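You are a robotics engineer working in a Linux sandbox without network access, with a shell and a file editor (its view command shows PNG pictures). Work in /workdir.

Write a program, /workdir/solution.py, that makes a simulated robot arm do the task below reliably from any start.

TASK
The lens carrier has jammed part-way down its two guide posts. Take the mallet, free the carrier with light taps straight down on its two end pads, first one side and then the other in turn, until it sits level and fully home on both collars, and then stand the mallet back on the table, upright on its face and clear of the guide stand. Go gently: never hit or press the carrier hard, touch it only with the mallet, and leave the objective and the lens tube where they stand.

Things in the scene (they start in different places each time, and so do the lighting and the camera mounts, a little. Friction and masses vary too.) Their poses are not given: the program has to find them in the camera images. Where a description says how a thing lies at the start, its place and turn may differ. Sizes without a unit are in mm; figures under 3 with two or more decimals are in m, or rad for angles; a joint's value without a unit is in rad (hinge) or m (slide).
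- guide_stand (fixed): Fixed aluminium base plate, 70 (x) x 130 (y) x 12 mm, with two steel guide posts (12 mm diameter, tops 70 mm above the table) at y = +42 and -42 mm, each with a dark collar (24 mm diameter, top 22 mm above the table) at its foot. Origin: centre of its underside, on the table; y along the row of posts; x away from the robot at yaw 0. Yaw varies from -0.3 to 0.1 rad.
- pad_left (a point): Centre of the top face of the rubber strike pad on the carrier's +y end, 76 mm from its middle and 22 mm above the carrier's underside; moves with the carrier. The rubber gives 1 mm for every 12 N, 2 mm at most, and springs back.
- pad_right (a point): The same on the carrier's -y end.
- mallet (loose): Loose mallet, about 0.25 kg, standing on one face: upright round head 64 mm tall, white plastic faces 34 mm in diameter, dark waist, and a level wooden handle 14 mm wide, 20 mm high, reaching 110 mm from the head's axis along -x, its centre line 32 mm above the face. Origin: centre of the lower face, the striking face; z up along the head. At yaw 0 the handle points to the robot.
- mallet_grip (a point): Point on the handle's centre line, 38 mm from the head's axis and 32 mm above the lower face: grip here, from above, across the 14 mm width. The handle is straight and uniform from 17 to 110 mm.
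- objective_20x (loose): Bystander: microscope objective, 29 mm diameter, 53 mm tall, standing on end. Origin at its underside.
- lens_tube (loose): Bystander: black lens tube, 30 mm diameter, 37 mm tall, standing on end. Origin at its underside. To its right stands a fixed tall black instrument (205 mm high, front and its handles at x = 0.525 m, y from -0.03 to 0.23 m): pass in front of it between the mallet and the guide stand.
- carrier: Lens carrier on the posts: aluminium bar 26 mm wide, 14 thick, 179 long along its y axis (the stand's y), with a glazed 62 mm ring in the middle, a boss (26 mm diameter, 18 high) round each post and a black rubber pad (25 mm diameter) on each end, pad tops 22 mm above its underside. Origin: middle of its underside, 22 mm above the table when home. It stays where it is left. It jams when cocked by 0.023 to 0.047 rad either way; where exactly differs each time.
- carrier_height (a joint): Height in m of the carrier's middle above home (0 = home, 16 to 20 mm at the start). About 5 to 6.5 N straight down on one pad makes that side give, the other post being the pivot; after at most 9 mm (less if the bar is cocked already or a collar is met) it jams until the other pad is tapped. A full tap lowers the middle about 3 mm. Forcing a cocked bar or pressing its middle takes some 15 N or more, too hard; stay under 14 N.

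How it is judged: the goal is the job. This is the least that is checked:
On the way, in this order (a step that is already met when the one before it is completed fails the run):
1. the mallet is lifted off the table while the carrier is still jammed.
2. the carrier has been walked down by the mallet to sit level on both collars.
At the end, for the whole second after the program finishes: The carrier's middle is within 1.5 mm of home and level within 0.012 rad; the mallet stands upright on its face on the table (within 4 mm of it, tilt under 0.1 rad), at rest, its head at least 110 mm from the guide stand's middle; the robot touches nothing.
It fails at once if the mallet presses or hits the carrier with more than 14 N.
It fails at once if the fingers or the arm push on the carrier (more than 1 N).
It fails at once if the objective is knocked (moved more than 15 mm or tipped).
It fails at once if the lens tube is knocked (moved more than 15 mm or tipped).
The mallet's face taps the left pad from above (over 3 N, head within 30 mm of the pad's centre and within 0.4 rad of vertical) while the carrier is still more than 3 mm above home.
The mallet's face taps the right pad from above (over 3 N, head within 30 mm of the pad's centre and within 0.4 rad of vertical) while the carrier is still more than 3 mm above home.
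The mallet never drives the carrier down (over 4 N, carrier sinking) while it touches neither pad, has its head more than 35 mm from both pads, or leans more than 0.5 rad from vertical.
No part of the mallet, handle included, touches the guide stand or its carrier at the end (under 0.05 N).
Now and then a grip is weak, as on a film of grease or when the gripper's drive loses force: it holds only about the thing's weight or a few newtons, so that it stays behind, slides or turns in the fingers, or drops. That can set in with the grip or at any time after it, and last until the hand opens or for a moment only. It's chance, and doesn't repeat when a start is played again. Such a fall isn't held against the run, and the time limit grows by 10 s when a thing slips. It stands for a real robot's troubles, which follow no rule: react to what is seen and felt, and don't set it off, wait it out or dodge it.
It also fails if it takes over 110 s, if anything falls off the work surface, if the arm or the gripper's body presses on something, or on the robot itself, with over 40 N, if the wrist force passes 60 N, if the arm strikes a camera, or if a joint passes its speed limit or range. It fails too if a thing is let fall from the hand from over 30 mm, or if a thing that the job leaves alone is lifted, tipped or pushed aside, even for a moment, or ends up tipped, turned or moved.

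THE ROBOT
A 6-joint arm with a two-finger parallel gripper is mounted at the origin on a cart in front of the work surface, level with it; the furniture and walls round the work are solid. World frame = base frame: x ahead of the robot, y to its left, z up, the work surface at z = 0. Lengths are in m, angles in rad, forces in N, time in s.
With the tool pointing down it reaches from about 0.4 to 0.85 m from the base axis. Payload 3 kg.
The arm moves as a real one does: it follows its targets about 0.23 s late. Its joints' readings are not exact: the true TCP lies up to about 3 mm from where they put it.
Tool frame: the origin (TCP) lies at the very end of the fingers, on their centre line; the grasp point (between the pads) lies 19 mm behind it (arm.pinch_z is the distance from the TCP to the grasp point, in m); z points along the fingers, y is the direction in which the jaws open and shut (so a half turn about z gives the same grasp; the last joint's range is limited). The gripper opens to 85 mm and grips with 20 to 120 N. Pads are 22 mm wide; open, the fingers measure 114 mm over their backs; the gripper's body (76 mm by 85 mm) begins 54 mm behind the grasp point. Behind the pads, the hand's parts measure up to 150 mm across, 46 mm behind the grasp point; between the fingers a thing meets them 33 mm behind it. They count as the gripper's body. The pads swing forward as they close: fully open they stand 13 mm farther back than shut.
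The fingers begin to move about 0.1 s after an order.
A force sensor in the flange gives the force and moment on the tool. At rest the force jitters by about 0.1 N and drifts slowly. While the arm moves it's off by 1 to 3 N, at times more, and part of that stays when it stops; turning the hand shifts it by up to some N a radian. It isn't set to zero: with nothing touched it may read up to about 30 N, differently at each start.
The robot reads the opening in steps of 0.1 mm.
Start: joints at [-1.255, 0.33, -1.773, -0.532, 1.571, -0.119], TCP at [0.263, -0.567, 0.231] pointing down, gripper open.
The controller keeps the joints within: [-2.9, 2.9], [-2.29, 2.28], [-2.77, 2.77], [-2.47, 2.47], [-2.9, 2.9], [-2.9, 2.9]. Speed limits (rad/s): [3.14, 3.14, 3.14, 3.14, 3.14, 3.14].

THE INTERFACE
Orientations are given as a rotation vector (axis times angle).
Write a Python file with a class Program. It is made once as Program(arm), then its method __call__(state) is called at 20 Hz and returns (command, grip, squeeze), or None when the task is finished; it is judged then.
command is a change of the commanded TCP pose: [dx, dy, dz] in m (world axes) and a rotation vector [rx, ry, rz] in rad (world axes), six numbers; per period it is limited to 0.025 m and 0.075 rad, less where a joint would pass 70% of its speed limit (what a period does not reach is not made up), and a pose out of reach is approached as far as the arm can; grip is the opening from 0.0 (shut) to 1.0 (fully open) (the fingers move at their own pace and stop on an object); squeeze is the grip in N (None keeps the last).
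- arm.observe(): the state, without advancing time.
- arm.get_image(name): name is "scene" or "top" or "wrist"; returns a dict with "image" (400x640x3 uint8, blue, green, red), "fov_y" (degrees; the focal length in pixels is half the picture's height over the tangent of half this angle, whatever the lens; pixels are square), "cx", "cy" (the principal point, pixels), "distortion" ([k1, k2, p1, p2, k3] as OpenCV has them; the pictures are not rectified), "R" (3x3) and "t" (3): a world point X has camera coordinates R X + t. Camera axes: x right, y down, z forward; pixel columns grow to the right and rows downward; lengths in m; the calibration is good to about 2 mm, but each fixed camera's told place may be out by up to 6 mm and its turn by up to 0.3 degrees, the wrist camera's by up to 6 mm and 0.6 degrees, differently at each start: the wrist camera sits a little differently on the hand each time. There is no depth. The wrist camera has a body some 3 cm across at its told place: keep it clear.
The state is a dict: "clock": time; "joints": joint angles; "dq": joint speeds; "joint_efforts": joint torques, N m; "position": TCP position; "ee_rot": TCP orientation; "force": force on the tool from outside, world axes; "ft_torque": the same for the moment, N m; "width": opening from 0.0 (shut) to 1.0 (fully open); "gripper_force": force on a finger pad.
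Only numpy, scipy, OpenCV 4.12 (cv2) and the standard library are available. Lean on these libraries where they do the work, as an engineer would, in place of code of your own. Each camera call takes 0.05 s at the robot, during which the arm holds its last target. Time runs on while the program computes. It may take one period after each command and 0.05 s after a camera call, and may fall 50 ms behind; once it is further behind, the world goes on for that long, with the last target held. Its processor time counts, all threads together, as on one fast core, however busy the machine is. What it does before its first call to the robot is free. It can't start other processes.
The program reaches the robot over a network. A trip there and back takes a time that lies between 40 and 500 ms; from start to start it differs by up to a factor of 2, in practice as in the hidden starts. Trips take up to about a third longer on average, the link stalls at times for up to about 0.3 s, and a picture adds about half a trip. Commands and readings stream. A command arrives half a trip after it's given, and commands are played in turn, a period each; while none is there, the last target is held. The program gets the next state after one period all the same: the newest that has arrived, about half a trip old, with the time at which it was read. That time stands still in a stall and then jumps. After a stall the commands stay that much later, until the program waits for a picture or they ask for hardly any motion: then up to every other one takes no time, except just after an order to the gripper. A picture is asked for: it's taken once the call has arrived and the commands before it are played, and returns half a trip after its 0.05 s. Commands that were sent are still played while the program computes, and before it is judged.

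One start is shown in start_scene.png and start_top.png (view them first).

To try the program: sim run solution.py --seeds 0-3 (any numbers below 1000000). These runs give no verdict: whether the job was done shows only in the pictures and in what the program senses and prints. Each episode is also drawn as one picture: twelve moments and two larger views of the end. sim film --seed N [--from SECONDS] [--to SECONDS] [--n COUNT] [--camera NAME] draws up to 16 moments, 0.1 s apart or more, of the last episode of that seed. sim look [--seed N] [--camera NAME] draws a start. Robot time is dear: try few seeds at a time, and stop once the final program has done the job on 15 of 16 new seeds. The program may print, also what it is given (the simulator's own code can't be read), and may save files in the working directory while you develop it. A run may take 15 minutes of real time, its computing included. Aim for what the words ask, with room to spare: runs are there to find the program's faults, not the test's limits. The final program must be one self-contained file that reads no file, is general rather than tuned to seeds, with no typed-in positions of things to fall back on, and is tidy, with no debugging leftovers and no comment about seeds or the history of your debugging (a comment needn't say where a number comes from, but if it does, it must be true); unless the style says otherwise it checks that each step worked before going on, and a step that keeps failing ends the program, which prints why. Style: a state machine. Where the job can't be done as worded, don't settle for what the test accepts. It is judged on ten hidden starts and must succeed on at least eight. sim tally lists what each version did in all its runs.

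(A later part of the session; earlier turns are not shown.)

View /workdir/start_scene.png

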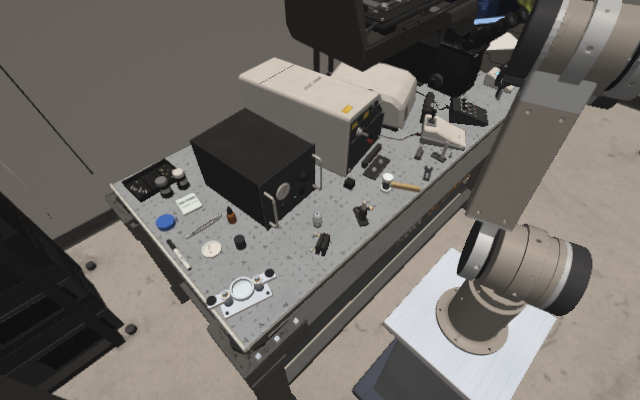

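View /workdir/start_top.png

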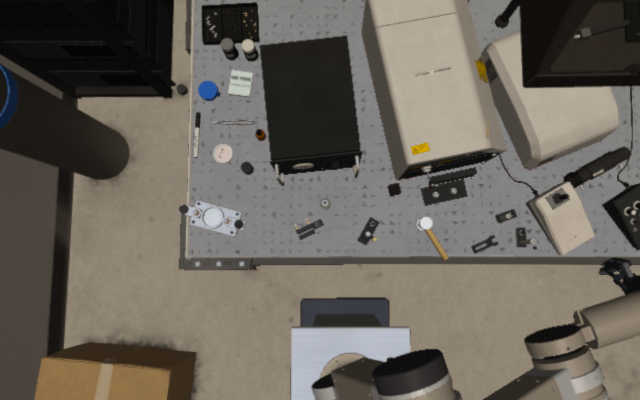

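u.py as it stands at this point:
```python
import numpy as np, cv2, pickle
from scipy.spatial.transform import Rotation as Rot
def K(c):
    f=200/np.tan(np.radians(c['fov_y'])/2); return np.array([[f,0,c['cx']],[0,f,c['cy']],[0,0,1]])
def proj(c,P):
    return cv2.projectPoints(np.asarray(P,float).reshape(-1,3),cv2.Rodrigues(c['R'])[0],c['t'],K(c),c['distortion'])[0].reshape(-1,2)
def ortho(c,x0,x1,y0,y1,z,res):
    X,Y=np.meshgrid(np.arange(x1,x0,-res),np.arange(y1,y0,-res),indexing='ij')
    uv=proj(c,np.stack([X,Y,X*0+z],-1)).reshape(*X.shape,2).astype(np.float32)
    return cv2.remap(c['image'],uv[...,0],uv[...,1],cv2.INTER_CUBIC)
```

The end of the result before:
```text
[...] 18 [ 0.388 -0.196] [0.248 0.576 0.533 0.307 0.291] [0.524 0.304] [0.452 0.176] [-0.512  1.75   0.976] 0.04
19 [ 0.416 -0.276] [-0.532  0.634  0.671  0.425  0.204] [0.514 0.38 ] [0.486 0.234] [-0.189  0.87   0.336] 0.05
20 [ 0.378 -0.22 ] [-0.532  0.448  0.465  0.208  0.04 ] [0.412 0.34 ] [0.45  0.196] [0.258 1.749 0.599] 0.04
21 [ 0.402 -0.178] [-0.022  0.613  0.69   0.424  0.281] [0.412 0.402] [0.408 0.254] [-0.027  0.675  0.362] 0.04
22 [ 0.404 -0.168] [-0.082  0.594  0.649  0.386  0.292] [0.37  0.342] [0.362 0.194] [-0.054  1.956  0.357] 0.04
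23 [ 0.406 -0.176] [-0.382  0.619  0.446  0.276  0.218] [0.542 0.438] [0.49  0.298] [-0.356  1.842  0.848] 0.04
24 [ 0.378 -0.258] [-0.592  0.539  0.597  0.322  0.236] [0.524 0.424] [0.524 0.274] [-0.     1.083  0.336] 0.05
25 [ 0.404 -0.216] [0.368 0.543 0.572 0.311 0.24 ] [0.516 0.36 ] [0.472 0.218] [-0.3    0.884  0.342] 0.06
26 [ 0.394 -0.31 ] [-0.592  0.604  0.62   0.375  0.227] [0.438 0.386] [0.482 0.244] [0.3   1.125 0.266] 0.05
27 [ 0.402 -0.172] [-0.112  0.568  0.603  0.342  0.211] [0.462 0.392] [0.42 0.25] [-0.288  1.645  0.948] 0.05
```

```bash
cd /workdir; cat vis0.py > probe1.py; cat >> probe1.py <<'E'
import pickle,os
def down(yaw): return Rot.from_euler('z',yaw)*Rot.from_euler('x',np.pi)
class Program:
    def __init__(s,arm):
        s.arm=arm; s.g=s.run(); s.log=[]; s.shots=[]; s.grip=1.0; s.sq=None; s.tag=''
    def __call__(s,st):
        s.st=st
        c=next(s.g,None)
        s.log.append(dict(st,cmd=s.p.copy(),tag=s.tag))
        if c is None:
            pickle.dump((s.log,s.shots),open(f'/workdir/d/p1_{len(os.listdir("/workdir/d"))}.pkl','wb')); return None
        return c,s.grip,s.sq
    def shot(s,n):
        c=s.arm.get_image(n); s.shots.append((n,s.tag,c,s.arm.observe(),s.p.copy())); return View(c)
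    def step(s,p,r):
        c=np.r_[p-s.p,(r*s.r.inv()).as_rotvec()]; s.p=np.array(p); s.r=r; return c
    def move(s,p,yaw,v=0.25,T=None):
        p0,r0=s.p.copy(),s.r; p=np.array(p); rv=(down(yaw)*r0.inv()).as_rotvec()
        n=int(np.ceil((T or max(np.linalg.norm(p-p0)/v,np.linalg.norm(rv)/0.8,0.4))*20))
        for i in range(1,n+1):
            u=0.5-0.5*np.cos(np.pi*i/n)
            yield s.step(p0+u*(p-p0),Rot.from_rotvec(u*rv)*r0)
    def wait(s,T):
        for i in range(int(T*20)): yield np.zeros(6)
    def run(s):
        s.p=s.st['position'].copy(); s.r=Rot.from_rotvec(s.st['ee_rot'])
        v=s.shot('top'); s.shot('wrist')
        _,h,yaw,_,_=find_mallet(v)[0]; _,L,R=find_stand(v)[0]
        print(h,yaw,L,R)
        a,b=heading(yaw); g=h-0.038*a
        s.tag='hover'
        yield from s.move([g[0],g[1],0.12],yaw); yield from s.wait(.5)
        v=s.shot('wrist')
        hs,sc=blobs(v,v.grey,grid((h[0]-.04,h[0]+.04),(h[1]-.04,h[1]+.04),0.064,0.001),0.001,0.017,1); h=hs[0]; print(h)
        g=h-0.038*a; s.grip=0.55
        s.tag='low'
        yield from s.move([g[0],g[1],0.016],yaw,0.1); yield from s.wait(.5)
        s.shot('wrist'); s.grip=0; s.sq=100; s.tag='close'
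        yield from s.wait(1.5)
        s.shot('wrist'); s.tag='lift'
        yield from s.move([g[0],g[1],0.026],yaw,0.02); yield from s.wait(1)
        s.shot('wrist'); s.tag='push'
        yield from s.move([g[0],g[1],0.0175],yaw,0.02); yield from s.wait(1)
        f0=s.st['force'][2]
        while s.st['force'][2]-f0<12 and s.p[2]>0.011:
            yield s.step(s.p-[0,0,0.00005],s.r)
        yield from s.wait(1); s.tag='up'
        yield from s.move([g[0],g[1],0.12],yaw,0.1); yield from s.wait(.5)
        s.shot('wrist'); s.tag='carry'
        m=(L+R)/2; d=L-R; ys=np.arctan2(-d[0],d[1]); a,b=heading(ys)
        yield from s.move([0.39,0.15,0.12],0)
        q=m-0.058*a
        yield from s.move([q[0],q[1],0.115],ys); yield from s.wait(.5)
        s.tag='stand'; s.shot('wrist'); s.shot('scene')
        for P in (L,R):
            q=P-0.038*a; s.tag='pad'
            yield from s.move([q[0],q[1],0.095],ys,0.1); yield from s.wait(.5)
            s.shot('wrist'); s.shot('scene')
        yield from s.wait(.5)
E
sim run probe1.py --seeds 4; ls d pics
```

```text
seed 4: ran (28.27 s, 0.05 s of it while the program computed)
  peaks (forces smoothed over 0.04 s; joint_speed as a share of its limit): {'wrist_N': 6.83, 'joint_speed': 0.29}
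  printed:
    [ 0.442 -0.22   0.064] -0.08159265358981305 [0.466 0.4   0.062] [0.484 0.25  0.062]
    [ 0.448 -0.226  0.064]
seed 4 drawn, picture: /workdir/pics/film_2_4.png
1 run
d:
p0_0.pkl
p1_1.pkl

pics:
film_2_4.png
look_1.png
look_2.png
look_3.png
look_4.png
look_5.png
```

```bash
cd /workdir; python3 -c "
from u import *
np.set_printoptions(precision=4,suppress=True,linewidth=200)
log,shots=pickle.load(open('d/p1_1.pkl','rb'))
ims=[]
for n,tag,c,st,p in shots:
  if n=='wrist':
    Rt=Rot.from_rotvec(st['ee_rot']).as_matrix();C=-c['R'].T@c['t'];print(tag,st['clock'],Rt.T@(C-st['position']),Rot.from_matrix(Rt.T@c['R'].T).as_rotvec(),st['position']-p)
    ims.append(c['image'])
print(len(ims))
cv2.imwrite('m.png',np.vstack([np.hstack(ims[i:i+2]) for i in range(1,9,2)]))
for i,l in enumerate(log):
  if l['tag'] in('push','lift','close') or i%4==0: print(i,l['tag'],'%.2f'%l['clock'],l['cmd']*1000,(l['position']-l['cmd'])*1000,l['force'].round(2),l['ft_torque'].round(3),'%.3f %.1f'%(l['width'],l['gripper_force']))
" > o.txt; cut -c1-190 o.txt | head -200
```

View /workdir/m.png

View /workdir/pics/film_2_4.png

```text
 0.3833 [ 0.0821 -0.0199 -0.1423] [-0.2551 -0.2568  1.5542] [-0. -0.  0.]
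hover 2.7833 [ 0.082  -0.0195 -0.1426] [-0.255  -0.2565  1.555 ] [ 0.     -0.0005  0.0008]
low 4.55 [ 0.0819 -0.02   -0.1423] [-0.2553 -0.2574  1.5541] [0.0002 0.0009 0.0005]
close 6.3083 [ 0.0821 -0.0199 -0.1423] [-0.2551 -0.2568  1.5542] [ 0.0004 -0.0001  0.0007]
lift 8.0417 [ 0.0822 -0.0199 -0.1425] [-0.2542 -0.2563  1.5542] [ 0.0002 -0.0002  0.0007]
up 18.85 [ 0.082  -0.0199 -0.142 ] [-0.2552 -0.257   1.5542] [ 0.0001 -0.0001  0.0004]
stand 21.7833 [ 0.0819 -0.0194 -0.1425] [-0.2548 -0.2567  1.5544] [-0.0001 -0.0003  0.0007]
pad 23.6167 [ 0.082  -0.0198 -0.1423] [-0.2552 -0.2568  1.5542] [ 0.0002 -0.0004  0.0006]
pad 26.1167 [ 0.0821 -0.02   -0.1423] [-0.2551 -0.2568  1.5542] [ 0.     -0.0001  0.0006]
9
0 hover 0.00 [ 263.515  -565.7828  230.4603] [-0.3394 -0.842   0.2666] [-9.68 -1.09 -2.77] [-0.047  0.264  0.082] 1.000 0.0
4 hover 0.63 [ 271.4973 -545.9774  224.1896] [ -8.3283 -20.6544   6.5488] [-9.69 -1.14 -2.52] [-0.048  0.249  0.067] 1.000 0.0
8 hover 0.83 [ 288.9419 -502.6944  210.4856] [-25.8983 -61.2023  19.1371] [-8.96 -1.76 -2.68] [-0.075  0.26   0.064] 1.000 0.0
12 hover 1.03 [ 313.1931 -442.5233  191.4346] [-40.7473 -99.4438  31.4483] [-9.25 -1.7  -2.04] [-0.095  0.266  0.06 ] 1.000 0.0
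16 hover 1.23 [ 340.5588 -374.6245  169.9369] [ -49.995  -124.9168   39.4409] [-8.36 -2.66 -2.76] [-0.086  0.231  0.044] 1.000 0.0
20 hover 1.43 [ 366.8729 -309.335   149.2653] [ -52.1898 -133.0382   41.8507] [-7.3  -1.44 -2.33] [-0.085  0.24   0.047] 1.000 0.0
24 hover 1.63 [ 388.1292 -256.5945  132.5669] [ -46.641  -121.3588   37.9195] [-8.71 -2.2  -2.64] [-0.051  0.213  0.014] 1.000 0.0
28 hover 1.83 [ 401.0918 -224.4324  122.3839] [-33.9257 -90.61    29.0914] [-6.64 -0.93 -3.16] [-0.008  0.198 -0.004] 1.000 0.0
32 hover 2.03 [ 404.1264 -216.9029  120.    ] [-16.0148 -47.2085  18.3861] [-6.93 -1.67 -2.31] [-0.032  0.184  0.002] 1.000 0.0
36 hover 2.23 [ 404.1264 -216.9029  120.    ] [ -4.0159 -15.2954   8.2991] [-6.43 -0.82 -3.14] [ 0.014  0.153 -0.022] 1.000 0.0
40 hover 2.43 [ 404.1264 -216.9029  120.    ] [-0.585  -3.5442  2.7986] [-6.45 -2.2  -2.56] [-0.06   0.18  -0.018] 1.000 0.0
44 low 2.88 [ 404.4235 -217.2     114.8504] [-0.2756 -0.1307  5.8427] [-7.02 -1.94 -2.23] [-0.03   0.2   -0.039] 1.000 0.0
48 low 3.08 [ 405.6264 -218.4029   94.    ] [-1.434   1.1229 26.2492] [-6.72 -1.77 -1.93] [-0.042  0.209 -0.011] 0.896 0.0
52 low 3.27 [ 407.3506 -220.1271   64.114 ] [-2.5902  2.4035 48.7875] [-6.25 -1.52 -1.36] [-0.043  0.179 -0.025] 0.564 0.0
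56 low 3.48 [ 408.9969 -221.7734   35.5785] [-2.7549  2.9137 57.3916] [-6.42 -1.66 -2.33] [-0.011  0.177 -0.017] 0.550 0.0
60 low 3.67 [ 409.9931 -222.7696   18.3102] [-1.8235  2.4244 46.8263] [-7.28 -1.93 -3.24] [-0.048  0.174 -0.026] 0.550 0.0
64 low 3.88 [ 410.1264 -222.9029   16.    ] [-2.6669  3.0967 21.1634] [-6.74 -1.17 -3.29] [-0.036  0.176 -0.019] 0.550 0.0
68 low 3.97 [ 410.1264 -222.9029   16.    ] [-3.8133  3.9838 11.1231] [-7.39 -1.86 -3.61] [-0.02   0.234 -0.024] 0.550 0.0
72 low 4.27 [ 410.1264 -222.9029   16.    ] [-0.9167  1.7547  0.9201] [-6.69 -2.08 -2.94] [-0.06   0.175 -0.026] 0.550 0.0
73 close 4.32 [ 410.1264 -222.9029   16.    ] [-0.5748  1.4924  0.7148] [-6.57 -2.29 -2.69] [-0.041  0.197 -0.014] 0.550 0.0
74 close 4.60 [ 410.1264 -222.9029   16.    ] [0.2935 0.8267 0.5203] [-7.05 -1.43 -2.79] [-0.025  0.189 -0.021] 0.550 0.0
75 close 4.65 [ 410.1264 -222.9029   16.    ] [0.3557 0.7773 0.5364] [-6.89 -1.36 -2.56] [-0.02   0.164 -0.039] 0.550 0.0
76 close 4.70 [ 410.1264 -222.9029   16.    ] [0.3901 0.7498 0.5345] [-6.73 -1.75 -2.53] [-0.029  0.182 -0.016] 0.550 0.0
77 close 4.75 [ 410.1264 -222.9029   16.    ] [0.4207 0.73   0.5337] [-6.82 -1.35 -2.47] [-0.022  0.188 -0.032] 0.550 0.0
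78 close 4.80 [ 410.1264 -222.9029   16.    ] [0.4451 0.7127 0.5387] [-6.97 -1.89 -2.68] [-0.039  0.187 -0.021] 0.509 0.0
79 close 4.85 [ 410.1264 -222.9029   16.    ] [0.4695 0.6878 0.5525] [-6.8  -1.7  -2.47] [-0.041  0.175 -0.021] 0.424 0.0
80 close 4.89 [ 410.1264 -222.9029   16.    ] [0.4768 0.6841 0.549 ] [-6.96 -1.53 -2.62] [-0.035  0.201 -0.026] 0.351 0.0
81 close 4.95 [ 410.1264 -222.9029   16.    ] [0.4429 0.5324 0.5555] [-7.17 -1.7  -2.35] [-0.065  0.203 -0.007] 0.248 0.0
82 close 5.00 [ 410.1264 -222.9029   16.    ] [0.2913 0.2404 0.5691] [-9.51 -7.2  -1.36] [-1.113  0.467 -0.245] 0.162 19.0
83 close 5.05 [ 410.1264 -222.9029   16.    ] [0.5133 0.1532 0.7715] [-6.5   0.03  0.8 ] [ 0.246  0.072 -0.005] 0.142 97.0
84 close 5.10 [ 410.1264 -222.9029   16.    ] [0.4961 0.1357 0.7593] [-6.56  0.53  0.4 ] [0.288 0.031 0.026] 0.142 97.0
85 close 5.15 [ 410.1264 -222.9029   16.    ] [0.4751 0.0958 0.7644] [-6.37  0.55  0.19] [ 0.257 -0.035  0.009] 0.142 97.0
86 close 5.19 [ 410.1264 -222.9029   16.    ] [0.4246 0.0181 0.7611] [-7.89 -1.33  1.26] [-0.028  0.314 -0.037] 0.142 97.9
87 close 5.25 [ 410.1264 -222.9029   16.    ] [ 0.3906 -0.0327  0.7508] [-6.01 -1.29 -3.3 ] [-0.024  0.114 -0.021] 0.147 76.1
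88 close 5.30 [ 410.1264 -222.9029   16.    ] [ 0.3632 -0.0695  0.7413] [-6.08 -1.23 -2.9 ] [ 0.002  0.097 -0.027] 0.160 18.8
89 close 5.35 [ 410.1264 -222.9029   16.    ] [ 0.3488 -0.0709  0.7375] [-6.   -1.34 -2.78] [0.032 0.102 0.001] 0.161 13.9
90 close 5.40 [ 410.1264 -222.9029   16.    ] [ 0.3562 -0.0806  0.7472] [-6.2  -0.96 -2.88] [ 0.038  0.102 -0.01 ] 0.161 13.3
91 close 5.45 [ 410.1264 -222.9029   16.    ] [ 0.357  -0.0735  0.7408] [-6.28 -0.86 -3.11] [ 0.034  0.104 -0.03 ] 0.161 13.2
92 close 5.51 [ 410.1264 -222.9029   16.    ] [ 0.353  -0.0774  0.737 ] [-6.14 -0.99 -2.58] [ 0.048  0.102 -0.014] 0.161 13.2
93 close 5.55 [ 410.1264 -222.9029   16.    ] [ 0.3547 -0.08    0.7428] [-6.21 -1.1  -2.65] [0.04  0.098 0.004] 0.161 13.2
94 close 5.60 [ 410.1264 -222.9029   16.    ] [ 0.3495 -0.07    0.7357] [-6.13 -0.69 -2.67] [ 0.038  0.11  -0.005] 0.161 13.2
95 close 5.65 [ 410.1264 -222.9029   16.    ] [ 0.3565 -0.0827  0.7414] [-5.88 -1.06 -3.02] [ 0.056  0.084 -0.009] 0.161 13.2
96 close 5.68 [ 410.1264 -222.9029   16.    ] [ 0.353  -0.0851  0.7421] [-6.2  -0.84 -2.83] [ 0.031  0.109 -0.003] 0.161 13.2
97 close 5.73 [ 410.1264 -222.9029   16.    ] [ 0.3541 -0.0782  0.7424] [-6.09 -1.21 -3.02] [ 0.04   0.097 -0.02 ] 0.161 13.2
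98 close 5.81 [ 410.1264 -222.9029   16.    ] [ 0.3603 -0.0808  0.7464] [-5.98 -1.03 -2.84] [ 0.034  0.107 -0.013] 0.161 13.2
99 close 5.85 [ 410.1264 -222.9029   16.    ] [ 0.3472 -0.0801  0.7424] [-6.24 -0.88 -2.66] [ 0.045  0.104 -0.008] 0.161 13.2
100 close 5.91 [ 410.1264 -222.9029   16.    ] [ 0.352  -0.0721  0.7373] [-6.25 -1.05 -2.83] [ 0.041  0.109 -0.   ] 0.161 13.2
101 close 5.94 [ 410.1264 -222.9029   16.    ] [ 0.3586 -0.084   0.7437] [-6.18 -0.79 -2.62] [ 0.033  0.112 -0.008] 0.161 13.2
102 close 6.00 [ 410.1264 -222.9029   16.    ] [ 0.3579 -0.0854  0.7461] [-6.01 -0.97 -2.94] [ 0.048  0.106 -0.023] 0.161 13.2
103 lift 6.04 [ 410.1264 -222.9029   16.2447] [ 0.3518 -0.0815  0.4924] [-6.07 -1.   -2.74] [0.052 0.101 0.   ] 0.161 13.2
104 lift 6.35 [ 410.1264 -222.9029   16.9549] [ 0.3478 -0.0757 -0.2164] [-6.29 -1.19 -2.89] [ 0.028  0.099 -0.011] 0.161 13.2
105 lift 6.40 [ 410.1264 -222.9029   18.0611] [ 0.3528 -0.0774 -1.3191] [-6.15 -1.23 -2.55] [ 0.037  0.1   -0.002] 0.161 13.2
106 lift 6.45 [ 410.1264 -222.9029   19.4549] [ 0.3462 -0.0785 -2.7174] [-5.99 -1.02 -2.85] [ 0.039  0.114 -0.017] 0.161 13.2
107 lift 6.51 [ 410.1264 -222.9029   21.    ] [ 0.3567 -0.0796 -4.2557] [-6.02 -1.14 -2.83] [ 0.036  0.104 -0.011] 0.161 13.2
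108 lift 6.54 [ 410.1264 -222.9029   22.5451] [ 0.3509 -0.0786 -5.804 ] [-6.13 -1.2  -2.76] [ 0.044  0.105 -0.01 ] 0.161 13.2
109 lift 6.60 [ 410.1264 -222.9029   23.9389] [ 0.3507 -0.0784 -7.1987] [-6.09 -0.93 -2.64] [ 0.044  0.097 -0.003] 0.161 13.2
110 lift 6.64 [ 410.1264 -222.9029   25.0451] [ 0.3559 -0.0826 -8.2972] [-6.18 -0.96 -2.83] [ 0.02   0.109 -0.006] 0.161 13.2
111 lift 6.70 [ 410.1264 -222.9029   25.7553] [ 0.3349 -0.0702 -9.0429] [-6.09 -1.83 -1.1 ] [-0.035  0.126 -0.019] 0.161 13.4
112 lift 6.74 [ 410.1264 -222.9029   26.    ] [-0.0516  0.2146 -9.6052] [-5.98 -2.03 -1.98] [-0.18   0.067 -0.046] 0.161 13.2
113 lift 6.81 [ 410.1264 -222.9029   26.    ] [-0.1869  0.3349 -8.6844] [-6.87 -1.08 -4.43] [-0.003  0.158 -0.03 ] 0.161 12.8
114 lift 6.86 [ 410.1264 -222.9029   26.    ] [ 0.0852  0.1226 -7.1341] [-6.9  -1.44 -4.45] [0.039 0.156 0.012] 0.161 12.4
115 lift 6.88 [ 410.1264 -222.9029   26.    ] [ 0.2701 -0.0227 -6.2492] [-6.08 -1.55 -4.43] [0.027 0.163 0.017] 0.161 12.1
116 lift 6.95 [ 410.1264 -222.9029   26.    ] [ 0.7497 -0.3899 -3.9311] [-6.74 -1.15 -3.44] [ 0.039  0.192 -0.011] 0.161 11.4
117 lift 7.00 [ 410.1264 -222.9029   26.    ] [ 1.057  -0.6295 -2.4233] [-6.78 -1.83 -3.92] [ 0.051  0.205 -0.014] 0.161 10.9
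118 lift 7.05 [ 410.1264 -222.9029   26.    ] [ 1.292  -0.8128 -1.2346] [-7.05 -1.06 -3.56] [ 0.036  0.203 -0.01 ] 0.161 10.5
119 lift 7.10 [ 410.1264 -222.9029   26.    ] [ 1.4679 -0.9415 -0.3652] [-7.04 -1.67 -3.54] [ 0.065  0.224 -0.016] 0.161 10.1
120 lift 7.16 [ 410.1264 -222.9029   26.    ] [ 1.5911 -1.0398  0.3086] [-6.32 -1.42 -4.21] [ 0.077  0.161 -0.002] 0.161 12.2
121 lift 7.20 [ 410.1264 -222.9029   26.    ] [ 1.6532 -1.0892  0.6384] [-6.03 -1.59 -4.24] [ 0.052  0.138 -0.002] 0.160 12.9
122 lift 7.25 [ 410.1264 -222.9029   26.    ] [ 1.7099 -1.1287  0.913 ] [-6.16 -1.23 -4.16] [ 0.058  0.143 -0.003] 0.160 12.9
123 lift 7.30 [ 410.1264 -222.9029   26.    ] [ 1.7419 -1.1551  1.091 ] [-5.62 -1.35 -4.01] [0.056 0.151 0.002] 0.160 12.9
124 lift 7.36 [ 410.1264 -222.9029   26.    ] [ 1.7633 -1.1774  1.2297] [-5.95 -1.08 -4.21] [0.054 0.16  0.001] 0.160 12.9
125 lift 7.39 [ 410.1264 -222.9029   26.    ] [ 1.7869 -1.1876  1.2976] [-5.56 -1.32 -4.35] [ 0.052  0.129 -0.002] 0.160 12.9
126 lift 7.46 [ 410.1264 -222.9029   26.    ] [ 1.2336 -0.7759  1.0728] [-6.58 -2.03 -4.28] [-0.128  0.191 -0.057] 0.160 12.9
127 lift 7.50 [ 410.1264 -222.9029   26.    ] [ 1.0215 -0.608   0.9833] [-7.01 -2.18 -4.47] [-0.114  0.19  -0.044] 0.160 12.9
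128 lift 7.55 [ 410.1264 -222.9029   26.    ] [ 0.8553 -0.4948  0.9252] [-6.72 -2.13 -4.17] [-0.13   0.167 -0.034] 0.160 12.9
129 lift 7.59 [ 410.1264 -222.9029   26.    ] [ 0.7772 -0.4153  0.8999] [-6.78 -2.4  -4.09] [-0.1    0.105 -0.041] 0.160 12.9
130 lift 7.65 [ 410.1264 -222.9029   26.    ] [ 0.697  -0.3721  0.8859] [-6.24 -2.2  -3.83] [-0.121  0.081 -0.037] 0.160 13.0
131 lift 7.70 [ 410.1264 -222.9029   26.    ] [ 0.6504 -0.3211  0.874 ] [-6.22 -2.35 -3.68] [-0.138  0.092 -0.047] 0.160 13.0
132 lift 7.75 [ 410.1264 -222.9029   26.    ] [ 0.6014 -0.2872  0.859 ] [-6.09 -2.33 -3.69] [-0.164  0.081 -0.038] 0.160 13.0
133 push 7.80 [ 410.1264 -222.9029   25.7437] [ 0.5607 -0.2649  1.1053] [-5.92 -2.28 -3.42] [-0.174  0.072 -0.029] 0.160 13.0
134 push 8.08 [ 410.1264 -222.9029   25.0057] [ 0.0238 -0.1844  1.4794] [-6.19 -1.74 -2.72] [-0.082  0.137 -0.03 ] 0.160 13.2
135 push 8.14 [ 410.1264 -222.9029   23.875 ] [ 0.0158 -0.1832  2.6034] [-5.88 -1.71 -2.43] [-0.097  0.123 -0.036] 0.160 13.2
136 push 8.18 [ 410.1264 -222.9029   22.488 ] [ 0.0126 -0.1885  3.9883] [-6.05 -1.61 -2.7 ] [-0.077  0.122 -0.02 ] 0.160 13.2
137 push 8.23 [ 410.1264 -222.9029   21.012 ] [ 0.0193 -0.1905  5.4732] [-6.08 -1.71 -2.66] [-0.088  0.115 -0.027] 0.160 13.2
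138 push 8.28 [ 410.1264 -222.9029   19.625 ] [ 0.0083 -0.1901  6.8484] [-6.2  -1.66 -2.43] [-0.067  0.122 -0.019] 0.160 13.2
139 push 8.32 [ 410.1264 -222.9029   18.4943] [ 0.0165 -0.1875  7.9852] [-6.14 -1.53 -2.52] [-0.084  0.153 -0.037] 0.160 13.2
140 push 8.37 [ 410.1264 -222.9029   17.7563] [ 0.0199 -0.1895  8.7237] [-5.86 -1.6  -2.71] [-0.084  0.107 -0.032] 0.160 13.2
141 push 8.43 [ 410.1264 -222.9029   17.5   ] [ 0.0139 -0.1828  8.9743] [-6.27 -1.62 -2.49] [-0.087  0.131 -0.035] 0.160 13.2
142 push 8.48 [ 410.1264 -222.9029   17.5   ] [-0.2415 -0.0033  8.2273] [-7.   -2.55 -1.56] [-0.243  0.206 -0.047] 0.160 13.5
143 push 8.53 [ 410.1264 -222.9029   17.5   ] [-0.1846 -0.0369  7.3364] [-6.74 -2.58 -1.56] [-0.154  0.197 -0.048] 0.160 13.8
144 push 8.59 [ 410.1264 -222.9029   17.5   ] [-0.2764  0.0184  5.8838] [-6.98 -3.74 -1.48] [-0.318  0.22  -0.072] 0.160 14.5
145 push 8.64 [ 410.1264 -222.9029   17.5   ] [-0.4729  0.1739  4.4785] [-6.37 -3.94 -1.02] [-0.286  0.207 -0.03 ] 0.160 15.0
146 push 8.68 [ 410.1264 -222.9029   17.5   ] [-0.6604  0.3245  3.3852] [-6.58 -2.97 -1.15] [-0.278  0.228 -0.039] 0.160 15.5
147 push 8.74 [ 410.1264 -222.9029   17.5   ] [-0.8785  0.483   2.1523] [-7.28 -3.18 -1.82] [-0.275  0.237 -0.078] 0.160 16.0
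148 push 8.78 [ 410.1264 -222.9029   17.5   ] [-0.9963  0.5741  1.5068] [-7.07 -2.98 -0.5 ] [-0.285  0.263 -0.038] 0.160 16.3
149 push 8.83 [ 410.1264 -222.9029   17.5   ] [-1.0913  0.6571  0.9489] [-7.37 -3.74 -1.  ] [-0.306  0.241 -0.02 ] 0.160 16.5
150 push 8.89 [ 410.1264 -222.9029   17.5   ] [-1.1626  0.7042  0.5167] [-7.1  -3.23 -0.63] [-0.274  0.216 -0.059] 0.161 13.8
151 push 8.94 [ 410.1264 -222.9029   17.5   ] [-1.2012  0.747   0.2685] [-7.14 -3.39 -1.19] [-0.291  0.228 -0.041] 0.161 13.3
152 push 8.98 [ 410.1264 -222.9029   17.5   ] [-1.2242  0.7549  0.1382] [-6.99 -3.47 -1.12] [-0.266  0.229 -0.033] 0.161 13.2
153 push 9.03 [ 410.1264 -222.9029   17.5   ] [-1.2329  0.7614  0.0348] [-6.74 -3.43 -0.89] [-0.284  0.237 -0.049] 0.161 13.2
154 push 9.07 [ 410.1264 -222.9029   17.5   ] [-1.2408  0.7649 -0.0286] [-6.97 -3.78 -1.14] [-0.303  0.224 -0.046] 0.161 13.2
155 push 9.13 [ 410.1264 -222.9029   17.5   ] [-1.2397  0.7608 -0.0762] [-6.77 -3.29 -0.74] [-0.301  0.232 -0.04 ] 0.161 13.2
156 push 9.18 [ 410.1264 -222.9029   17.5   ] [-1.233   0.7672 -0.0987] [-6.88 -3.29 -0.67] [-0.292  0.249 -0.046] 0.161 13.2
157 push 9.22 [ 410.1264 -222.9029   17.5   ] [-1.2344  0.7625 -0.1137] [-7.01 -3.32 -0.2 ] [-0.26   0.253 -0.04 ] 0.161 13.2
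158 push 9.28 [ 410.1264 -222.9029   17.5   ] [-0.7905  0.453   0.0668] [-6.86 -1.99 -2.74] [ 0.086  0.189 -0.005] 0.161 13.1
159 push 9.32 [ 410.1264 -222.9029   17.5   ] [-0.5917  0.2965  0.1603] [-6.96 -1.67 -1.85] [0.098 0.177 0.016] 0.161 13.1
160 push 9.38 [ 410.1264 -222.9029   17.5   ] [-0.417   0.1657  0.2428] [-7.14 -1.45 -1.95] [ 0.123  0.174 -0.015] 0.161 13.1
161 push 9.43 [ 410.1264 -222.9029   17.5   ] [-0.3412  0.1027  0.2774] [-7.01 -1.09 -1.79] [ 0.103  0.189 -0.007] 0.161 13.1
162 push 9.49 [ 410.1264 -222.9029   17.45  ] [-0.2346  0.0169  0.3805] [-6.88 -1.29 -1.66] [0.111 0.183 0.011] 0.161 13.2
163 push 9.53 [ 410.1264 -222.9029   17.4   ] [-0.1963 -0.0061  0.4507] [-6.76 -1.6  -1.71] [ 0.107  0.17  -0.007] 0.161 13.2
164 push 9.58 [ 410.1264 -222.9029   17.35  ] [-0.1394 -0.0524  0.5324] [-6.71 -1.68 -1.7 ] [0.086 0.169 0.005] 0.161 13.2
165 push 9.62 [ 410.1264 -222.9029   17.3   ] [-0.1129 -0.0664  0.5965] [-6.96 -1.7  -1.67] [ 0.101  0.184 -0.005] 0.161 13.2
166 push 9.68 [ 410.1264 -222.9029   17.25  ] [-0.0799 -0.1025  0.6706] [-6.54 -1.35 -1.73] [ 0.095  0.164 -0.019] 0.161 13.2
167 push 9.73 [ 410.1264 -222.9029   17.2   ] [-0.061  -0.1127  0.7168] [-6.83 -1.5  -1.61] [0.136 0.177 0.001] 0.161 13.2
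168 push 9.78 [ 410.1264 -222.9029   17.15  ] [-0.0583 -0.1178  0.7594] [-6.83 -1.43 -1.31] [0.155 0.208 0.008] 0.161 13.3
169 push 9.83 [ 410.1264 -222.9029   17.1   ] [-0.0565 -0.1181  0.7755] [-6.68 -1.32 -1.1 ] [0.149 0.184 0.006] 0.161 13.3
170 push 9.89 [ 410.1264 -222.9029   17.05  ] [ 0.0199 -0.1717  0.8655] [-6.76 -1.83 -2.3 ] [ 0.07   0.141 -0.013] 0.161 13.1
171 push 9.93 [ 410.1264 -222.9029   17.    ] [ 0.1362 -0.2704  1.0439] [-6.45 -1.22 -1.92] [0.101 0.131 0.004] 0.161 13.1
172 push 9.99 [ 410.1264 -222.9029   16.95  ] [ 0.1435 -0.2708  1.0567] [-6.78 -1.04 -0.88] [ 0.111  0.163 -0.003] 0.161 13.3
173 push 10.03 [ 410.1264 -222.9029   16.9   ] [ 0.1313 -0.2655  1.0639] [-6.95 -1.12 -1.34] [ 0.093  0.175 -0.025] 0.161 13.3
174 push 10.07 [ 410.1264 -222.9029   16.85  ] [ 0.1135 -0.2493  1.0648] [-7.07 -1.44 -1.39] [ 0.064  0.192 -0.014] 0.161 13.3
175 push 10.13 [ 410.1264 -222.9029   16.8   ] [ 0.0878 -0.232   1.0295] [-7.08 -1.65 -1.21] [ 0.005  0.186 -0.025] 0.161 13.2
176 push 10.18 [ 410.1264 -222.9029   16.75  ] [ 0.0645 -0.2206  1.0071] [-7.03 -1.53 -1.02] [-0.03   0.206 -0.035] 0.161 13.2
177 push 10.23 [ 410.1264 -222.9029   16.7   ] [ 0.0465 -0.2165  0.9988] [-7.04 -1.47 -1.2 ] [-0.039  0.201 -0.033] 0.161 13.2
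178 push 10.28 [ 410.1264 -222.9029   16.65  ] [ 0.0287 -0.1998  0.9793] [-7.17 -2.07 -0.91] [-0.087  0.226 -0.032] 0.161 13.2
179 push 10.33 [ 410.1264 -222.9029   16.6   ] [ 0.0093 -0.1833  0.9669] [-7.75 -2.29 -0.86] [-0.113  0.231 -0.034] 0.161 13.2
180 push 10.38 [ 410.1264 -222.9029   16.55  ] [ 0.0009 -0.1776  0.9564] [-7.19 -2.33 -0.81] [-0.121  0.218 -0.033] 0.161 13.2
181 push 10.43 [ 410.1264 -222.9029   16.5   ] [-0.0167 -0.1647  0.9502] [-7.33 -2.33 -1.1 ] [-0.163  0.237 -0.036] 0.161 13.2
182 push 10.47 [ 410.1264 -222.9029   16.45  ] [-0.0265 -0.1605  0.9484] [-7.63 -2.44 -0.62] [-0.178  0.232 -0.048] 0.161 13.2
183 push 10.53 [ 410.1264 -222.9029   16.4   ] [-0.0477 -0.1457  0.9159] [-7.68 -2.59 -0.6 ] [-0.193  0.232 -0.038] 0.161 13.2
184 push 10.58 [ 410.1264 -222.9029   16.35  ] [-0.0498 -0.143   0.9231] [-7.32 -2.54 -0.86] [-0.207  0.219 -0.043] 0.161 13.2
185 push 10.63 [ 410.1264 -222.9029   16.3   ] [-0.0676 -0.1399  0.9106] [-7.59 -2.68 -1.05] [-0.252  0.238 -0.042] 0.161 13.2
186 push 10.69 [ 410.1264 -222.9029   16.25  ] [ 0.1404 -0.2684  0.9794] [-7.22 -1.09 -1.52] [ 0.115  0.192 -0.006] 0.161 13.1
187 push 10.73 [ 410.1264 -222.9029   16.2   ] [ 0.2695 -0.3611  1.0308] [-7.18 -0.78 -1.23] [ 0.176  0.232 -0.001] 0.161 13.2
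188 push 10.79 [ 410.1264 -222.9029   16.15  ] [ 0.253  -0.3517  0.9903] [-7.41 -1.1  -1.63] [0.105 0.193 0.   ] 0.161 13.2
189 push 10.84 [ 410.1264 -222.9029   16.1   ] [ 0.1949 -0.32    0.9333] [-7.35 -1.62 -1.13] [ 0.038  0.195 -0.034] 0.161 13.2
190 push 10.88 [ 410.1264 -222.9029   16.05  ] [ 0.1661 -0.3022  0.9132] [-7.59 -1.42 -1.07] [-0.014  0.208 -0.025] 0.161 13.2
191 push 10.93 [ 410.1264 -222.9029   16.    ] [ 0.2797 -0.3781  1.0518] [-6.65 -0.42 -2.61] [ 0.114  0.127 -0.011] 0.161 13.0
192 push 10.98 [ 410.1264 -222.9029   15.95  ] [ 0.329  -0.422   1.1263] [-6.83 -0.44 -1.81] [ 0.141  0.196 -0.017] 0.161 13.1
193 push 11.03 [ 410.1264 -222.9029   15.9   ] [ 0.336  -0.4271  1.1442] [-7.   -0.49 -1.14] [ 0.138  0.184 -0.021] 0.161 13.2
194 push 11.07 [ 410.1264 -222.9029   15.85  ] [ 0.3238 -0.4099  1.1471] [-6.75 -0.73 -1.2 ] [ 0.113  0.179 -0.004] 0.161 13.2
195 push 11.13 [ 410.1264 -222.9029   15.8   ] [ 0.3076 -0.4086  1.1271] [-7.15 -0.65 -1.07] [ 0.084  0.17  -0.017] 0.161 13.3
196 push 11.18 [ 410.1264 -222.9029   15.75  ] [ 0.2902 -0.3945  1.1168] [-6.81 -1.04 -1.16] [ 0.039  0.199 -0.023] 0.161 13.3
197 push 11.23 [ 410.1264 -222.9029   15.7   ] [ 0.2812 -0.3863  1.1109] [-7.07 -1.1  -1.06] [ 0.021  0.199 -0.03 ] 0.161 13.2
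198 push 11.28 [ 410.1264 -222.9029   15.65  ] [ 0.2655 -0.3722  1.0985] [-7.36 -1.19 -1.05] [ 0.001  0.219 -0.012] 0.161 13.2
199 push 11.33 [ 410.1264 -222.9029   15.6   ] [ 0.244  -0.3649  1.0858] [-7.13 -1.31 -1.07] [-0.021  0.231 -0.033] 0.161 13.2
200 push 11.38 [ 410.1264 -222.9029   15.55  ] [ 0.2432 -0.3601  1.0906] [-7.47 -1.04 -0.85] [-0.037  0.203 -0.033] 0.161 13.2
201 push 11.43 [ 410.1264 -222.9029   15.5   ] [ 0.2241 -0.3493  1.0766] [-7.36 -1.33 -1.  ] [-0.045  0.22  -0.041] 0.161 13.2
202 push 11.49 [ 410.1264 -222.9029   15.45  ] [ 0.209  -0.3367  1.0518] [-7.17 -1.51 -0.91] [-0.074  0.215 -0.031] 0.161 13.2
203 push 11.53 [ 410.1264 -222.9029   15.4   ] [ 0.2035 -0.3288  1.0499] [-7.45 -1.35 -1.21] [-0.1    0.206 -0.033] 0.161 13.2
204 push 11.58 [ 410.1264 -222.9029   15.35  ] [ 0.1867 -0.3276  1.0453] [-7.42 -1.67 -1.09] [-0.114  0.219 -0.035] 0.161 13.2
205 push 11.63 [ 410.1264 -222.9029   15.3   ] [ 0.0903 -0.381   1.0084] [-6.89 -0.47 -1.56] [ 0.099  0.149 -0.006] 0.161 13.2
206 push 11.68 [ 410.1264 -222.9029   15.25  ] [ 0.0808 -0.3773  0.999 ] [-6.84 -0.69 -1.23] [ 0.066  0.194 -0.015] 0.161 13.2
207 push 11.74 [ 410.1264 -222.9029   15.2   ] [ 0.0596 -0.3699  0.9896] [-6.75 -0.66 -1.11] [ 0.074  0.179 -0.022] 0.161 13.2
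208 push 11.78 [ 410.1264 -222.9029   15.15  ] [ 0.064  -0.366   1.0102] [-6.62 -0.8  -1.49] [ 0.054  0.185 -0.031] 0.161 13.2
209 push 11.83 [ 410.1264 -222.9029   15.1   ] [ 0.0545 -0.3648  0.9998] [-6.51 -1.09 -1.27] [ 0.029  0.176 -0.035] 0.161 13.2
210 push 11.89 [ 410.1264 -222.9029   15.05  ] [ 0.0404 -0.356   0.9815] [-6.44 -1.08 -1.12] [ 0.004  0.187 -0.025] 0.161 13.2
211 push 11.94 [ 410.1264 -222.9029   15.    ] [ 0.0335 -0.3547  0.9825] [-6.31 -1.29 -1.12] [ 0.012  0.193 -0.027] 0.161 13.2
212 push 11.98 [ 410.1264 -222.9029   14.95  ] [ 0.0286 -0.3518  0.9914] [-6.54 -1.14 -1.15] [-0.024  0.178 -0.037] 0.161 13.2
213 push 12.03 [ 410.1264 -222.9029   14.9   ] [ 0.0182 -0.3419  0.9827] [-6.34 -1.43 -1.2 ] [-0.028  0.189 -0.038] 0.161 13.2
214 push 12.08 [ 410.1264 -222.9029   14.85  ] [ 0.0135 -0.3383  0.9837] [-6.3  -1.44 -1.42] [-0.031  0.191 -0.031] 0.161 13.2
215 push 12.13 [ 410.1264 -222.9029   14.8   ] [-0.0019 -0.3295  0.9689] [-6.51 -1.47 -0.94] [-0.026  0.184 -0.021] 0.161 13.2
216 push 12.18 [ 410.1264 -222.9029   14.75  ] [-0.0072 -0.3184  0.9716] [-6.19 -1.49 -1.19] [-0.073  0.176 -0.037] 0.161 13.2
217 push 12.23 [ 410.1264 -222.9029   14.7   ] [-0.0164 -0.318   0.9684] [-6.46 -1.23 -1.42] [-0.075  0.201 -0.049] 0.161 13.2
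218 push 12.27 [ 410.1264 -222.9029   14.65  ] [-0.0254 -0.3128  0.9799] [-6.34 -1.42 -1.51] [-0.097  0.199 -0.035] 0.161 13.2
219 push 12.32 [ 410.1264 -222.9029   14.6   ] [-0.0311 -0.3055  0.9785] [-6.55 -1.4  -1.15] [-0.107  0.197 -0.044] 0.161 13.2
220 push 12.38 [ 410.1264 -222.9029   14.55  ] [-0.0538 -0.2924  0.9483] [-6.29 -1.65 -0.66] [-0.128  0.199 -0.043] 0.161 13.2
221 push 12.44 [ 410.1264 -222.9029   14.5   ] [-0.0653 -0.2823  0.9332] [-6.58 -1.59 -1.1 ] [-0.131  0.189 -0.045] 0.161 13.2
222 push 12.47 [ 410.1264 -222.9029   14.45  ] [-0.066  -0.2835  0.9578] [-6.49 -1.69 -1.09] [-0.152  0.185 -0.044] 0.161 13.2
223 push 12.54 [ 410.1264 -222.9029   14.4   ] [-0.0838 -0.2716  0.9232] [-6.37 -2.05 -1.25] [-0.166  0.209 -0.044] 0.161 13.2
224 push 12.59 [ 410.1264 -222.9029   14.35  ] [-0.0968 -0.2646  0.9142] [-6.48 -1.82 -1.07] [-0.198  0.19  -0.052] 0.161 13.2
225 push 12.63 [ 410.1264 -222.9029   14.3   ] [-0.093  -0.2668  0.93  ] [-6.45 -1.94 -0.98] [-0.206  0.209 -0.049] 0.161 13.2
226 push 12.69 [ 410.1264 -222.9029   14.25  ] [-0.1145 -0.2563  0.9079] [-6.6  -2.09 -0.88] [-0.235  0.219 -0.04 ] 0.161 13.2
227 push 12.73 [ 410.1264 -222.9029   14.2   ] [-0.1192 -0.2532  0.9176] [-6.43 -2.27 -1.07] [-0.254  0.211 -0.053] 0.161 13.2
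228 push 12.78 [ 410.1264 -222.9029   14.15  ] [-0.1326 -0.241   0.912 ] [-6.51 -2.44 -0.86] [-0.246  0.215 -0.05 ] 0.161 13.2
229 push 12.83 [ 410.1264 -222.9029   14.1   ] [-0.1406 -0.2369  0.905 ] [-6.28 -2.47 -1.18] [-0.246  0.216 -0.057] 0.161 13.2
230 push 12.88 [ 410.1264 -222.9029   14.05  ] [-0.1584 -0.217   0.8867] [-6.56 -2.3  -1.16] [-0.249  0.198 -0.053] 0.161 13.2
231 push 12.93 [ 410.1264 -222.9029   14.    ] [-0.1576 -0.2172  0.894 ] [-6.9  -2.35 -0.89] [-0.244  0.216 -0.052] 0.161 13.2
232 push 12.99 [ 410.1264 -222.9029   13.95  ] [-0.1734 -0.2025  0.8747] [-6.61 -2.5  -0.88] [-0.292  0.216 -0.053] 0.161 13.2
233 push 13.03 [ 410.1264 -222.9029   13.9   ] [-0.1915 -0.1946  0.871 ] [-6.87 -2.3  -0.97] [-0.246  0.216 -0.045] 0.161 13.2
234 push 13.08 [ 410.1264 -222.9029   13.85  ] [-0.1921 -0.1936  0.8693] [-6.93 -2.09 -0.95] [-0.225  0.228 -0.055] 0.161 13.2
235 push 13.13 [ 410.1264 -222.9029   13.8   ] [-0.2111 -0.1827  0.8569] [-7.05 -2.66 -0.9 ] [-0.275  0.213 -0.047] 0.161 13.2
236 push 13.18 [ 410.1264 -222.9029   13.75  ] [-0.2202 -0.1729  0.8538] [-6.68 -2.42 -0.72] [-0.242  0.218 -0.033] 0.161 13.2
237 push 13.23 [ 410.1264 -222.9029   13.7   ] [-0.227  -0.1704  0.8529] [-6.86 -2.26 -0.59] [-0.254  0.227 -0.039] 0.161 13.2
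238 push 13.28 [ 410.1264 -222.9029   13.65  ] [-0.2384 -0.1569  0.8413] [-6.87 -2.01 -0.32] [-0.226  0.207 -0.034] 0.161 13.2
239 push 13.33 [ 410.1264 -222.9029   13.6   ] [-0.1408 -0.2161  0.8762] [-7.02 -1.36 -1.27] [-0.09   0.2   -0.004] 0.161 13.1
240 push 13.38 [ 410.1264 -222.9029   13.55  ] [ 0.0712 -0.3724  0.967 ] [-6.9  -0.29 -0.85] [0.156 0.194 0.004] 0.161 13.2
241 push 13.43 [ 410.1264 -222.9029   13.5   ] [ 0.1035 -0.3927  0.948 ] [-6.73  0.1  -1.07] [ 0.177  0.185 -0.019] 0.161 13.2
242 push 13.49 [ 410.1264 -222.9029   13.45  ] [ 0.056  -0.36    0.8919] [-6.6  -0.84 -0.92] [ 0.08   0.167 -0.017] 0.161 13.2
243 push 13.53 [ 410.1264 -222.9029   13.4   ] [ 0.0231 -0.3389  0.8746] [-6.85 -1.25 -0.91] [ 0.043  0.173 -0.015] 0.161 13.2
```

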